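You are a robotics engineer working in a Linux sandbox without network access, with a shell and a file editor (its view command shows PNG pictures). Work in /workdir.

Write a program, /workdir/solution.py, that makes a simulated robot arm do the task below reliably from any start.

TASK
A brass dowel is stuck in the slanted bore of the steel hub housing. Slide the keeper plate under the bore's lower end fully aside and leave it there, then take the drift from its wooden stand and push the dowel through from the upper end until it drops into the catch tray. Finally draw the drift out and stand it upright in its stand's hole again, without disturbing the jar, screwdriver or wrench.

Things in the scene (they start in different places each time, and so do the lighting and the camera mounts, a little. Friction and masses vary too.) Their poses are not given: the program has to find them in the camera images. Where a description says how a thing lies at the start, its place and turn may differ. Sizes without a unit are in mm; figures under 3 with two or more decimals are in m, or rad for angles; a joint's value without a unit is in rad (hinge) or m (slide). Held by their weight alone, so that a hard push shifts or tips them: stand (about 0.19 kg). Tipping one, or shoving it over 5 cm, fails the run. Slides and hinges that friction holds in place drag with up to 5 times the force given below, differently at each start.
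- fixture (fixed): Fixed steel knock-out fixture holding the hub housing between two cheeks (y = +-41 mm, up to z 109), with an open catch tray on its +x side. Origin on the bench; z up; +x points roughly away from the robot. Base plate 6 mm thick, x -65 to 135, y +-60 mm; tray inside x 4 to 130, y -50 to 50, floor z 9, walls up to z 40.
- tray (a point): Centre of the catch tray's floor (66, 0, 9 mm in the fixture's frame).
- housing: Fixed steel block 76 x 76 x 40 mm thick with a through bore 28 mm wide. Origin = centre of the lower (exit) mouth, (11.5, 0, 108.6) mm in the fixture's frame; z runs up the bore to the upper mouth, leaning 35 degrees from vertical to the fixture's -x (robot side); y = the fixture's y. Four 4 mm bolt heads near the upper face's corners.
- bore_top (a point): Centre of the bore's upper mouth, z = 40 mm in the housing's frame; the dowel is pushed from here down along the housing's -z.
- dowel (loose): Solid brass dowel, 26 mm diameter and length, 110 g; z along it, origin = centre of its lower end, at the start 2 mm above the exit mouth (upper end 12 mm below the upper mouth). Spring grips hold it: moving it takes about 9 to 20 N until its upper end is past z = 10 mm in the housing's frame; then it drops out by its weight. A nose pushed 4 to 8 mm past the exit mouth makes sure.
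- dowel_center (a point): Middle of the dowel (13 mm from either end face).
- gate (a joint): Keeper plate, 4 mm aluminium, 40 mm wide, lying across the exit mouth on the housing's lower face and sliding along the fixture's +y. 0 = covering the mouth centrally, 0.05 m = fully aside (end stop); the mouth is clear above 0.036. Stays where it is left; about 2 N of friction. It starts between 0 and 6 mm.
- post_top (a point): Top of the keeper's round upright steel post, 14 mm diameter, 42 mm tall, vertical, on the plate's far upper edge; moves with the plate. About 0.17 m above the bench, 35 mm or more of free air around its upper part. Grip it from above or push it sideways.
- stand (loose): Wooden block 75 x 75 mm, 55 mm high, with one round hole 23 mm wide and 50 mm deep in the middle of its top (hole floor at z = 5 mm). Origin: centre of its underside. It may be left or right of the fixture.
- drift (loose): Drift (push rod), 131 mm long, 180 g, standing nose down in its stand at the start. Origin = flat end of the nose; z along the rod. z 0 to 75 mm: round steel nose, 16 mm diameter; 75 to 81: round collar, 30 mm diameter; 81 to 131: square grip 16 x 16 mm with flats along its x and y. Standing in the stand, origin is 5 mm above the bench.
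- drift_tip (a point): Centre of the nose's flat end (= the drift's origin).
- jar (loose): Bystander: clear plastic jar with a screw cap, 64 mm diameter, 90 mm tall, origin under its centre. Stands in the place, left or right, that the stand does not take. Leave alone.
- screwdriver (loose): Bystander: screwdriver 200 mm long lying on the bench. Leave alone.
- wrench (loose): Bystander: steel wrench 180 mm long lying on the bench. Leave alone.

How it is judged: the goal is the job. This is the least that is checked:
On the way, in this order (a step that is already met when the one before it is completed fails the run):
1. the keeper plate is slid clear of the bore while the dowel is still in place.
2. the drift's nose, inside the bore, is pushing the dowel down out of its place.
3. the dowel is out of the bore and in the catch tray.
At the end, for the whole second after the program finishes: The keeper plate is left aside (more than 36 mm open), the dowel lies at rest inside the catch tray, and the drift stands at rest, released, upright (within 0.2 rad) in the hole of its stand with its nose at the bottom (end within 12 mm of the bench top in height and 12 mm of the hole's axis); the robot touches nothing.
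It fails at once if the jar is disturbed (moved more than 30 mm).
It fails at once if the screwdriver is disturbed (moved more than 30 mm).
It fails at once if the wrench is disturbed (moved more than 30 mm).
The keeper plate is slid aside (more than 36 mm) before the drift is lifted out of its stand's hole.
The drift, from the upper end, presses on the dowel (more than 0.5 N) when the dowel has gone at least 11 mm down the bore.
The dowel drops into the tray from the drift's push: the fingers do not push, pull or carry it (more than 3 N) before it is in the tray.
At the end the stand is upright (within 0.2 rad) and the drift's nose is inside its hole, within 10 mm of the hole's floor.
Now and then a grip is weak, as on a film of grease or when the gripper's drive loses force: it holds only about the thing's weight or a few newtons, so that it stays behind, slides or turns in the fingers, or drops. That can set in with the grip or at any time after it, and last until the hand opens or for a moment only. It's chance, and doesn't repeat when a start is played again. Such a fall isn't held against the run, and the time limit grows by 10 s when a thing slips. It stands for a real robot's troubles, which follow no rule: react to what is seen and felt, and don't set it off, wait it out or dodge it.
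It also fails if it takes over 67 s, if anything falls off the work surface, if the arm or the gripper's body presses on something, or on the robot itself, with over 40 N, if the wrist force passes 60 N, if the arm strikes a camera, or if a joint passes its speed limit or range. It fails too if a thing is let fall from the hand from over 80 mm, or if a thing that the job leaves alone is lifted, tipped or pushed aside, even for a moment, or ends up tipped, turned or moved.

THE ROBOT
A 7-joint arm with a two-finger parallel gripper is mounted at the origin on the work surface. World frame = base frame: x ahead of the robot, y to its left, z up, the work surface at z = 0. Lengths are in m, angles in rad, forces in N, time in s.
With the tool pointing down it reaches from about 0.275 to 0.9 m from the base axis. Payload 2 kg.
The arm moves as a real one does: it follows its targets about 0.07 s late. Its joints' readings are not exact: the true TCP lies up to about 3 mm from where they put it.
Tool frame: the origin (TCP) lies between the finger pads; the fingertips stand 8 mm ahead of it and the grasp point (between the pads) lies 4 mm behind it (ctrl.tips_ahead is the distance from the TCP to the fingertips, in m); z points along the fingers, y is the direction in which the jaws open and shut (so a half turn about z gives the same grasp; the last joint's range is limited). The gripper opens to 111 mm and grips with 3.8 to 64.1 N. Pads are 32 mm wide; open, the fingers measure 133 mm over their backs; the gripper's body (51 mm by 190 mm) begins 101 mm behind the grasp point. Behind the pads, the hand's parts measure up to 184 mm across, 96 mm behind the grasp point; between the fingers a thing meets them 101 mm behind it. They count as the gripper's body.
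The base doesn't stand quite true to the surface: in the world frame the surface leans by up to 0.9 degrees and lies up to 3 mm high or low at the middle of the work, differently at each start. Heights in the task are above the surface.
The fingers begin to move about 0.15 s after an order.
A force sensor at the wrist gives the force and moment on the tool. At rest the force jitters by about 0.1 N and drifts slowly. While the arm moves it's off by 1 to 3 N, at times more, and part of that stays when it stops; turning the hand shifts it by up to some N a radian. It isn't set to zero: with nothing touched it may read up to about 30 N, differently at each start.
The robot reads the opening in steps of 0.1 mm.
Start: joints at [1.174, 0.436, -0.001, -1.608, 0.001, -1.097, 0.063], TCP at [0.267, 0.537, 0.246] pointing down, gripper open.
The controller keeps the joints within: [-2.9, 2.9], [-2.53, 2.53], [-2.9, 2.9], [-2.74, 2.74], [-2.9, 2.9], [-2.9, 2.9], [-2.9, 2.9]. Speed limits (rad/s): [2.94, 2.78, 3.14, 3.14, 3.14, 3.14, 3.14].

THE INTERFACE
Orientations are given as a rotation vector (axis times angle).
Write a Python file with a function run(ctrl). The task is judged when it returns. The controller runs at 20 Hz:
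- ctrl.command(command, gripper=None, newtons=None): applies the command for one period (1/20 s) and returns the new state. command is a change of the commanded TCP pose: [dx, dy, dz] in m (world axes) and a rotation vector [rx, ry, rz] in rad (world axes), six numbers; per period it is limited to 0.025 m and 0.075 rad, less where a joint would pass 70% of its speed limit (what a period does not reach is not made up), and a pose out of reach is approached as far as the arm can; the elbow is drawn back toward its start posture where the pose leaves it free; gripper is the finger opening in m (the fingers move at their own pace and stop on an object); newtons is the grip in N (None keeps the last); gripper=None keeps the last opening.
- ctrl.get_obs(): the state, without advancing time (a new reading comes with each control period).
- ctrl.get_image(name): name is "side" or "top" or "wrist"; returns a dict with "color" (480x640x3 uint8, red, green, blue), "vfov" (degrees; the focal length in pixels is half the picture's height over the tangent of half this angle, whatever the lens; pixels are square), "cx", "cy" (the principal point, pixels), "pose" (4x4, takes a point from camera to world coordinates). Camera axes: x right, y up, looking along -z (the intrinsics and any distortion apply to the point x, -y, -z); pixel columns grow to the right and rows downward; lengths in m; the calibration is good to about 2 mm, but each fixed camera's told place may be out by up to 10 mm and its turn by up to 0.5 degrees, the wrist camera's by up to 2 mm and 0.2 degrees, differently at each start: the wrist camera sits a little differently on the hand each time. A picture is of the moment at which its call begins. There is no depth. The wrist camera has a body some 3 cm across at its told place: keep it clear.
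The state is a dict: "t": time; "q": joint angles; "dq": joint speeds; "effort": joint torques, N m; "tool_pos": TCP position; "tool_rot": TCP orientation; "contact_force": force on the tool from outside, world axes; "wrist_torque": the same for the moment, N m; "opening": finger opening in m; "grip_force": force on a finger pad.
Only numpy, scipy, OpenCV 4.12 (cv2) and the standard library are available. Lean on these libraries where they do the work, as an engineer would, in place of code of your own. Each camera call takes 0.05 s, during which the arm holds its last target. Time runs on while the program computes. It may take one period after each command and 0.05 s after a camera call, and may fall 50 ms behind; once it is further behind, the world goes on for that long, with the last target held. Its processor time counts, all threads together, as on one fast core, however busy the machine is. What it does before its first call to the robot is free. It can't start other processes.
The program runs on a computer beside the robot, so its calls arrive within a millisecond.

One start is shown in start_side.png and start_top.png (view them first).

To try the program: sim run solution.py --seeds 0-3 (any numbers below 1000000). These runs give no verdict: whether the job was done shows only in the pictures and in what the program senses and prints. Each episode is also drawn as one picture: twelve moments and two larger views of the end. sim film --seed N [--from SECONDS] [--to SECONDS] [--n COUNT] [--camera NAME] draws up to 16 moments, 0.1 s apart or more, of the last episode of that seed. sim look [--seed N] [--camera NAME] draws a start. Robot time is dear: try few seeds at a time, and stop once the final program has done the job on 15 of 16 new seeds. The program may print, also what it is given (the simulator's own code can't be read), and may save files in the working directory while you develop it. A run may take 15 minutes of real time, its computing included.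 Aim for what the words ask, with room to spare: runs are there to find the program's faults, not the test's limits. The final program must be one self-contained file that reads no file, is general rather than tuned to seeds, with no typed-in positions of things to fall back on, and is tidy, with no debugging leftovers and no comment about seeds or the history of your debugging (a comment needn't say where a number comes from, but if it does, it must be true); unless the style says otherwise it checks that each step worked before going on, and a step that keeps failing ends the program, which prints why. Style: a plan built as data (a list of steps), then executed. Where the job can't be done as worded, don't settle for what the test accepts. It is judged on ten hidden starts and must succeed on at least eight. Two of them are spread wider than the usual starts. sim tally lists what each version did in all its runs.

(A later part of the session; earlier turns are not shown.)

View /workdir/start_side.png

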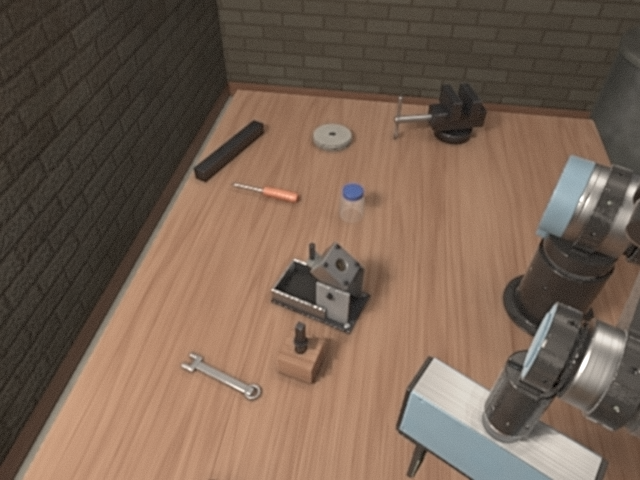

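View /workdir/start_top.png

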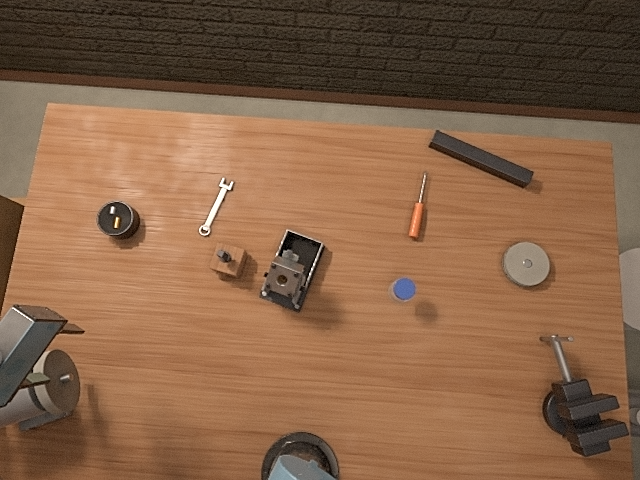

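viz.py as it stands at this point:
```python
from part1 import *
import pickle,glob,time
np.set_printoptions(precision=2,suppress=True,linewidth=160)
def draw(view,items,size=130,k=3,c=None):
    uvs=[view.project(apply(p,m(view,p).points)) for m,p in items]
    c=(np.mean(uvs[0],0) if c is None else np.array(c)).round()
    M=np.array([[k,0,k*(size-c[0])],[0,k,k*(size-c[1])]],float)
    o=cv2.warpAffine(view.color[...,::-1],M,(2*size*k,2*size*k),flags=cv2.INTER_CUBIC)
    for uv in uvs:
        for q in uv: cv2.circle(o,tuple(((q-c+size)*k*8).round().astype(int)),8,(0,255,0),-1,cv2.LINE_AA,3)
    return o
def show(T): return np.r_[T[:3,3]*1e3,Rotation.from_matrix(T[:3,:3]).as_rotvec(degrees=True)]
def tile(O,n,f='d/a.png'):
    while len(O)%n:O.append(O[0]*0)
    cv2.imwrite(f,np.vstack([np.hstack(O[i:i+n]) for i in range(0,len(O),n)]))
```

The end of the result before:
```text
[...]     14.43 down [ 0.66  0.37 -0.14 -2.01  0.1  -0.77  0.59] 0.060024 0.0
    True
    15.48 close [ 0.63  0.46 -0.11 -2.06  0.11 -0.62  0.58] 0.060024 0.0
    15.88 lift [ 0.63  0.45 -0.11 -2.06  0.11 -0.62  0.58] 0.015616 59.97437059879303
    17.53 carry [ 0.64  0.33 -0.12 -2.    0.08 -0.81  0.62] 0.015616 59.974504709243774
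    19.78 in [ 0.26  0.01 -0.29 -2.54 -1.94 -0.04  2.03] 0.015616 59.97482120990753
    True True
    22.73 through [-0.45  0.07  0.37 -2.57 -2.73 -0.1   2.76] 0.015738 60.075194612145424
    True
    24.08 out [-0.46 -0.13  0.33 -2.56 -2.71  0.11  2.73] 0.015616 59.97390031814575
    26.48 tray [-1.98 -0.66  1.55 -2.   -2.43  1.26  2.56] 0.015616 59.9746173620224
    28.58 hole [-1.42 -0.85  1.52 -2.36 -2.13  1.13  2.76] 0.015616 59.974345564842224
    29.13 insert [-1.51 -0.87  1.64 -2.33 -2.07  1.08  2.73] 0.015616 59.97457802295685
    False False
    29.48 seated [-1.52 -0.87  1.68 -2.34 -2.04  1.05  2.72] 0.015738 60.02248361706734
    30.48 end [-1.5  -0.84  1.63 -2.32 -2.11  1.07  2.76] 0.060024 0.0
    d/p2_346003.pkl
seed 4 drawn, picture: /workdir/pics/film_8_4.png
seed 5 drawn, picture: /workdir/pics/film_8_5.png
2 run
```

```bash
cd /workdir; cat > t2.py <<'E'
from viz import *
import sys
D=pickle.load(open('d/p2_368548.pkl','rb'))
O=[]
for im in D['ims'][4:]:
    o=im['color'][...,::-1].copy();cv2.putText(o,im['mark'],(10,30),0,1,(0,255,0),2);O.append(o)
tile(O[:1]+O[3:],4)
for f,rs in (('368548',[(5.6,7.7),(19.4,23.7),(29,29.9)]),('346003',[(19.8,24.1)])):
  D=pickle.load(open(f'd/p2_{f}.pkl','rb'));L=D['log'];c=np.cumsum([l[1][:3] for l in L],0)+L[0][0]['tool_pos']
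  for a,b in rs:
    I=[i for i in range(len(L)) if a<=L[i][0]['t']<=b];o0=L[I[0]][0];R=Rotation.from_rotvec(o0['tool_rot']).inv();print()
    for i in I[::2]:o=L[i][0];print(round(o['t'],2),R.apply(c[i]-c[I[0]])*1e3,R.apply(o['tool_pos']-o0['tool_pos'])*1e3,R.apply(o['contact_force']-o0['contact_force']),o['dq'] if f=='346003' else '')
E
python3 t2.py
```

View /workdir/d/a.png

View /workdir/pics/film_8_5.png

```text

5.61 [0. 0. 0.] [0. 0. 0.] [0. 0. 0.] 
5.71 [ 0. -4. -0.] [-0.   -4.07  0.05] [ 0.28  0.24 -0.3 ] 
5.81 [ 0. -8. -0.] [-0.02 -8.12  0.1 ] [0.74 0.15 0.29] 
5.91 [  0. -12.  -0.] [ -0.08 -12.14   0.16] [0.59 0.5  1.46] 
6.01 [  0. -16.  -0.] [ -0.19 -16.13   0.22] [1.22 0.79 1.93] 
6.11 [  0.   -18.59  -0.  ] [ -0.32 -20.1    0.28] [ 0.95 -0.17  2.08] 
6.21 [  0.   -19.78  -0.  ] [ -0.64 -22.3    0.45] [ 1.12 -0.3   2.05] 
6.31 [  0.   -20.96  -0.  ] [ -0.83 -23.25   0.46] [1.18 0.39 3.42] 
6.41 [  0.   -22.15  -0.  ] [ -1.05 -24.46   0.39] [1.46 0.12 4.39] 
6.51 [  0.   -23.33  -0.  ] [ -1.1  -25.64   0.36] [ 0.83 -0.03  4.8 ] 
6.61 [  0.   -24.52  -0.01] [ -1.07 -26.6    0.37] [0.2  0.13 4.1 ] 
6.71 [  0.   -25.7   -0.01] [ -1.04 -27.6    0.37] [-0.26  0.3   4.27] 
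6.81 [  0.   -26.89  -0.01] [ -1.04 -28.12   0.38] [-0.2   2.13  4.8 ] 
6.91 [  0.   -28.07  -0.01] [ -1.03 -28.18   0.43] [0.01 4.02 4.29] 
7.01 [  0.   -29.26  -0.01] [ -1.03 -28.24   0.46] [0.37 6.16 4.11] 
7.11 [  0.   -30.44  -0.01] [ -1.03 -28.29   0.5 ] [0.11 8.47 4.07] 
7.21 [  0.   -31.63  -0.01] [ -1.03 -28.35   0.54] [ 0.42 10.54  3.82] 
7.31 [  0.   -32.81  -0.01] [ -1.03 -28.4    0.58] [ 0.76 12.35  3.53] 
7.41 [  0.   -34.    -0.01] [ -1.02 -28.46   0.61] [ 0.65 14.35  3.66] 
7.51 [  0.   -34.    -0.01] [ -1.02 -28.47   0.66] [ 0.49 14.97  2.61] 
7.61 [  0.   -34.    -0.01] [ -0.99 -28.47   0.71] [-0.36 14.69  0.13] 

19.46 [0. 0. 0.] [0. 0. 0.] [0. 0. 0.] 
19.56 [0.   0.   2.86] [ 0.33 -0.55  1.69] [0.71 0.13 0.12] 
19.66 [0.01 0.   5.71] [0.04 0.39 5.42] [0.49 0.41 0.21] 
19.76 [0.01 0.01 8.57] [-0.53  0.63  8.97] [-0.3   0.22  0.76] 
19.86 [ 0.01  0.01 11.43] [-0.62  0.39 11.87] [0.37 0.38 0.31] 
19.96 [ 0.01  0.01 14.29] [-0.45  0.28 14.53] [0.49 0.28 0.35] 
20.06 [ 0.02  0.01 17.14] [-0.33  0.24 17.26] [0.92 0.36 0.55] 
20.16 [ 0.02  0.02 19.57] [-0.33  0.25 20.08] [0.98 0.06 0.14] 
20.26 [ 0.02  0.02 21.57] [-0.47  0.44 22.42] [ 0.59 -0.02  0.4 ] 
20.36 [ 0.02  0.02 23.57] [-0.37  0.23 24.23] [0.75 0.42 0.02] 
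20.46 [ 0.02  0.02 25.57] [-0.24  0.14 26.08] [0.68 0.12 0.04] 
20.56 [ 0.03  0.02 27.57] [-0.24  0.18 28.09] [ 0.43  0.46 -1.04] 
20.66 [ 0.03  0.02 29.57] [-0.1   0.09 30.02] [ 0.17  0.46 -6.13] 
20.76 [ 0.03  0.03 31.57] [-0.2   0.13 32.03] [ 0.14  0.81 -5.5 ] 
20.86 [ 0.03  0.03 33.57] [-0.28  0.13 34.08] [ 0.26  0.55 -5.54] 
20.96 [ 0.03  0.03 35.57] [-0.41  0.04 36.07] [ 0.25  0.82 -5.73] 
21.06 [ 0.03  0.03 37.57] [-0.54 -0.04 38.02] [ 0.12  1.16 -5.54] 
21.16 [ 0.04  0.03 39.57] [-0.59 -0.01 40.06] [-0.02  1.4  -5.99] 
21.26 [ 0.04  0.03 41.57] [-0.58  0.05 42.13] [-0.37  0.88 -5.75] 
21.36 [ 0.04  0.04 43.57] [-0.52  0.1  44.17] [-0.33  0.79 -5.43] 
21.46 [ 0.04  0.04 45.57] [-0.45  0.07 46.21] [0.59 0.04 0.49] 
21.56 [ 0.04  0.04 47.57] [-0.3   0.09 48.29] [ 0.1  -0.08 -0.25] 
21.66 [ 0.05  0.04 49.57] [ 0.07  0.78 50.35] [ 0.52 -0.28  0.31] 
21.76 [ 0.05  0.04 51.57] [ 0.42  0.98 52.31] [0.31 0.38 0.21] 
21.86 [ 0.05  0.04 53.57] [ 0.53  0.3  54.21] [-0.17 -0.22  0.32] 
21.96 [ 0.05  0.05 55.57] [ 0.48  0.   56.17] [ 0.6   0.11 -0.19] 
22.06 [ 0.05  0.05 56.57] [ 0.11  0.22 58.15] [ 0.68 -0.55  0.47] 
22.16 [ 0.05  0.05 56.57] [-0.77  0.39 59.11] [0.41 0.17 0.69] 
22.26 [ 0.05  0.05 56.57] [-1.07  0.24 59.14] [ 0.59 -0.07  0.54] 
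22.51 [ 0.05  0.04 53.57] [-0.3   0.32 58.35] [ 0.68 -1.    1.04] 
22.61 [ 0.04  0.04 47.57] [-0.74  2.3  54.92] [ 0.62 -0.61  1.86] 
22.71 [ 0.04  0.03 41.57] [-0.44  1.31 48.02] [ 0.97  0.71 -0.05] 
22.81 [ 0.03  0.03 35.57] [ 0.14  0.86 41.29] [-0.06  0.13 -0.74] 
22.91 [ 0.03  0.02 29.57] [ 0.21  0.9  35.22] [1.09 0.52 0.74] 
23.01 [ 0.02  0.02 23.57] [ 0.12  0.96 29.3 ] [ 0.29 -0.19  0.51] 
23.11 [ 0.02  0.01 17.57] [-0.19  1.17 23.36] [0.12 0.21 0.44] 
23.21 [ 0.01  0.01 11.57] [-0.75  1.59 17.44] [ 0.24 -0.57  0.47] 
23.31 [0.01 0.   5.57] [-0.99  1.8  11.48] [ 0.43 -0.15  0.81] 
23.41 [-0.   -0.   -0.43] [-0.94  1.77  5.48] [0.71 0.09 0.67] 
23.51 [-0.   -0.   -3.43] [-0.82  1.64 -0.41] [ 0.21  0.8  -0.14] 
23.61 [-0.   -0.   -3.43] [-0.08 -0.42 -2.93] [ 0.15 -0.17  0.37] 

29.01 [0. 0. 0.] [0. 0. 0.] [0. 0. 0.] 
29.11 [-0.02  0.01  1.2 ] [-0.51 -0.2   2.57] [ 0.11  0.05 -0.51] 
29.21 [-0.05  0.02  2.4 ] [-0.02  0.07  2.94] [-0.07  0.06 -0.77] 
29.31 [-0.07  0.03  3.6 ] [0.26 0.2  3.51] [-0.02  0.82 -0.91] 
29.41 [-0.09  0.04  4.8 ] [0.16 0.14 4.77] [ 0.2   0.42 -0.92] 
29.51 [-0.12  0.05  6.  ] [-0.01  0.09  6.25] [ 0.03  0.64 -0.45] 
29.61 [-0.14  0.06  7.2 ] [-0.1   0.08  7.62] [-0.07  0.14 -0.74] 
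29.71 [-0.15  0.07  7.8 ] [0.06 0.3  8.17] [ -0.47  -1.68 -17.65] 
29.81 [-0.15  0.07  7.8 ] [0.12 0.3  8.18] [ -0.93  -1.76 -17.99] 

19.88 [0. 0. 0.] [0. 0. 0.] [0. 0. 0.] [-0.27 -0.02  0.2  -0.01 -0.78  0.02  0.9 ]
19.98 [0.01 0.01 2.86] [-0.46 -3.41  1.5 ] [-0.93 -1.99 -0.31] [-0.81 -0.04  0.58 -0.02 -1.01  0.11  0.85]
20.08 [0.02 0.01 5.71] [ 1.37 -0.49  3.61] [-0.38 -0.22 -0.84] [-0.59 -0.01  0.41 -0.   -0.72  0.04  0.64]
20.18 [0.03 0.02 8.57] [2.12 0.74 5.59] [-0.48 -0.66 -0.14] [-0.44 -0.    0.35 -0.   -0.58  0.04  0.53]
20.28 [ 0.04  0.03 11.43] [ 2.55 -0.02  7.46] [-0.78 -0.93 -0.08] [-0.37 -0.    0.33  0.   -0.5   0.02  0.46]
20.38 [ 0.05  0.04 14.29] [ 3.16 -0.99  9.16] [-0.14 -1.06 -0.03] [-0.34 -0.    0.31 -0.   -0.47  0.01  0.44]
20.48 [ 0.06  0.04 17.14] [ 3.71 -1.78 10.97] [-0.17 -1.48 -0.42] [-0.34  0.01  0.31  0.   -0.46  0.    0.44]
20.58 [ 0.07  0.05 19.57] [ 3.98 -2.45 13.11] [-0.18 -1.3  -0.17] [-0.32  0.02  0.3   0.   -0.41  0.    0.38]
20.68 [ 0.07  0.05 21.57] [ 4.05 -2.62 14.99] [-0.5  -0.68 -0.21] [-0.24  0.02  0.21  0.   -0.33 -0.    0.32]
20.78 [ 0.08  0.06 23.57] [ 4.08 -2.89 16.6 ] [-0.75  1.02 -0.23] [-0.24  0.01  0.22  0.   -0.33 -0.01  0.33]
20.88 [ 0.09  0.06 25.57] [ 4.38 -3.9  18.66] [-1.59 10.7  -2.09] [-0.8  -0.04  0.73 -0.01 -1.19  0.01  0.81]
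20.98 [ 0.09  0.07 27.57] [ 4.94 -2.58 20.73] [ 1.95  0.41 -0.5 ] [-0.4  -0.    0.34  0.   -0.86  0.06  1.09]
21.08 [ 0.1   0.08 29.57] [ 3.59 -3.11 22.78] [-0.21 -0.09 -0.3 ] [-0.32  0.01  0.29  0.01 -0.23  0.    0.29]
21.18 [ 0.11  0.08 31.57] [ 4.1  -2.71 24.35] [ 0.44 -0.53 -0.69] [-0.36 -0.    0.39 -0.01 -0.5  -0.01  0.44]
21.28 [ 0.12  0.09 33.57] [ 5.12 -3.47 26.39] [ 0.1   2.44 -0.85] [-0.33  0.01  0.34 -0.03 -0.13 -0.06  0.16]
21.38 [ 0.12  0.09 35.57] [ 5.36 -2.82 28.24] [ 0.63 -1.97 -4.67] [-0.13  0.04  0.15 -0.02 -0.   -0.06  0.01]
21.48 [ 0.13  0.1  37.57] [ 5.07 -2.78 30.45] [-0.28 -1.43 -4.55] [-0.07  0.06  0.1  -0.02  0.03 -0.08 -0.03]
21.58 [ 0.14  0.1  39.57] [ 4.82 -3.04 32.82] [-0.39 -0.46 -4.91] [-0.08  0.06  0.1  -0.02  0.06 -0.08 -0.05]
21.68 [ 0.14  0.11 41.57] [ 4.71 -2.97 35.02] [-0.18  0.02 -9.27] [-0.08  0.05  0.1  -0.02  0.07 -0.08 -0.05]
21.78 [ 0.15  0.11 43.57] [ 4.84 -2.73 36.9 ] [-0.17 -0.32 -1.34] [-0.07  0.05  0.09 -0.02  0.07 -0.08 -0.06]
21.88 [ 0.16  0.12 45.57] [ 4.96 -2.4  39.03] [-0.2   0.67 -4.41] [-0.07  0.06  0.09 -0.02  0.07 -0.07 -0.06]
21.98 [ 0.16  0.12 47.57] [ 4.94 -2.27 41.12] [-0.39  1.28 -4.14] [-0.06  0.06  0.09 -0.02  0.07 -0.08 -0.06]
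22.08 [ 0.17  0.13 49.57] [ 5.   -2.19 43.12] [-0.54  1.3  -4.01] [-0.06  0.06  0.08 -0.02  0.07 -0.08 -0.06]
22.18 [ 0.18  0.13 51.57] [ 5.67 -0.93 45.1 ] [-0.24 11.47 -2.15] [-0.06  0.06  0.05 -0.02  0.07 -0.11 -0.05]
22.28 [ 0.18  0.14 53.57] [ 5.68 -0.7  47.12] [-0.49  6.57 -1.76] [-0.05  0.06  0.08 -0.01  0.06 -0.08 -0.05]
22.38 [ 0.19  0.14 55.57] [ 5.87 -0.63 49.14] [-0.3   6.42 -1.82] [-0.04  0.06  0.07 -0.01  0.06 -0.08 -0.05]
22.48 [ 0.19  0.14 56.57] [ 5.89 -0.58 51.1 ] [-0.18  7.21 -1.7 ] [-0.05  0.05  0.07 -0.01  0.05 -0.06 -0.04]
22.58 [ 0.19  0.14 56.57] [ 5.69 -0.56 51.89] [ 0.03  7.49 -1.95] [-0.05 -0.    0.06 -0.01  0.04 -0.01 -0.04]
22.68 [ 0.19  0.14 56.57] [ 5.6  -0.52 52.07] [ 0.01  7.03 -1.78] [-0.05 -0.01  0.06 -0.01  0.04 -0.01 -0.03]
22.93 [ 0.18  0.14 53.57] [ 5.59 -0.48 51.95] [-0.11  6.16  1.25] [-0.02 -0.03  0.01 -0.   -0.    0.04 -0.  ]
23.03 [ 0.16  0.12 47.57] [ 4.59 -0.66 48.33] [-0.19  8.5   1.6 ] [-0.1  -0.21  0.06 -0.02  0.    0.21  0.04]
23.13 [ 0.14  0.11 41.57] [ 4.75 -0.8  41.49] [-1.41  6.89  0.5 ] [-0.12 -0.25  0.07 -0.01 -0.13  0.23  0.13]
23.23 [ 0.12  0.09 35.57] [ 4.74 -1.13 34.79] [ 0.37  3.48 -0.51] [-0.07 -0.22  0.01  0.03 -0.44  0.31  0.43]
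23.33 [ 0.1   0.08 29.57] [ 3.98 -1.26 28.57] [-1.47 -2.01 -0.4 ] [ 0.66 -0.08 -0.86  0.18 -0.23  0.24  0.05]
23.43 [ 0.08  0.06 23.57] [ 4.73  0.3  22.76] [0.76 0.86 0.61] [ 0.34 -0.12 -0.3   0.01  0.19  0.19 -0.17]
23.53 [ 0.06  0.04 17.57] [ 3.99 -4.43 17.12] [-2.69 11.49  1.62] [-0.18 -0.24  0.19 -0.04  0.17  0.12 -0.15]
23.63 [ 0.04  0.03 11.57] [ 4.27 -4.36 10.59] [-2.03 -0.34 -0.78] [-0.18 -0.24  0.13 -0.02  0.14  0.25 -0.14]
23.73 [0.02 0.01 5.57] [ 4.92 -2.82  4.14] [-1.95 -0.64 -0.05] [-0.14 -0.23  0.06 -0.02  0.13  0.2  -0.12]
23.83 [-0.   -0.   -0.43] [ 5.09 -1.89 -2.06] [-0.69 -1.29  0.71] [-0.11 -0.22  0.06 -0.01  0.11  0.22 -0.11]
23.93 [-0.01 -0.01 -3.43] [ 5.05 -1.98 -7.96] [-1.58 -1.29 -0.94] [-0.1  -0.19  0.06 -0.01  0.11  0.14 -0.11]
24.03 [-0.01 -0.01 -3.43] [  6.29  -1.9  -10.18] [-0.5  -0.94 -0.84] [-0.06 -0.01  0.08 -0.02  0.11 -0.   -0.1 ]
```

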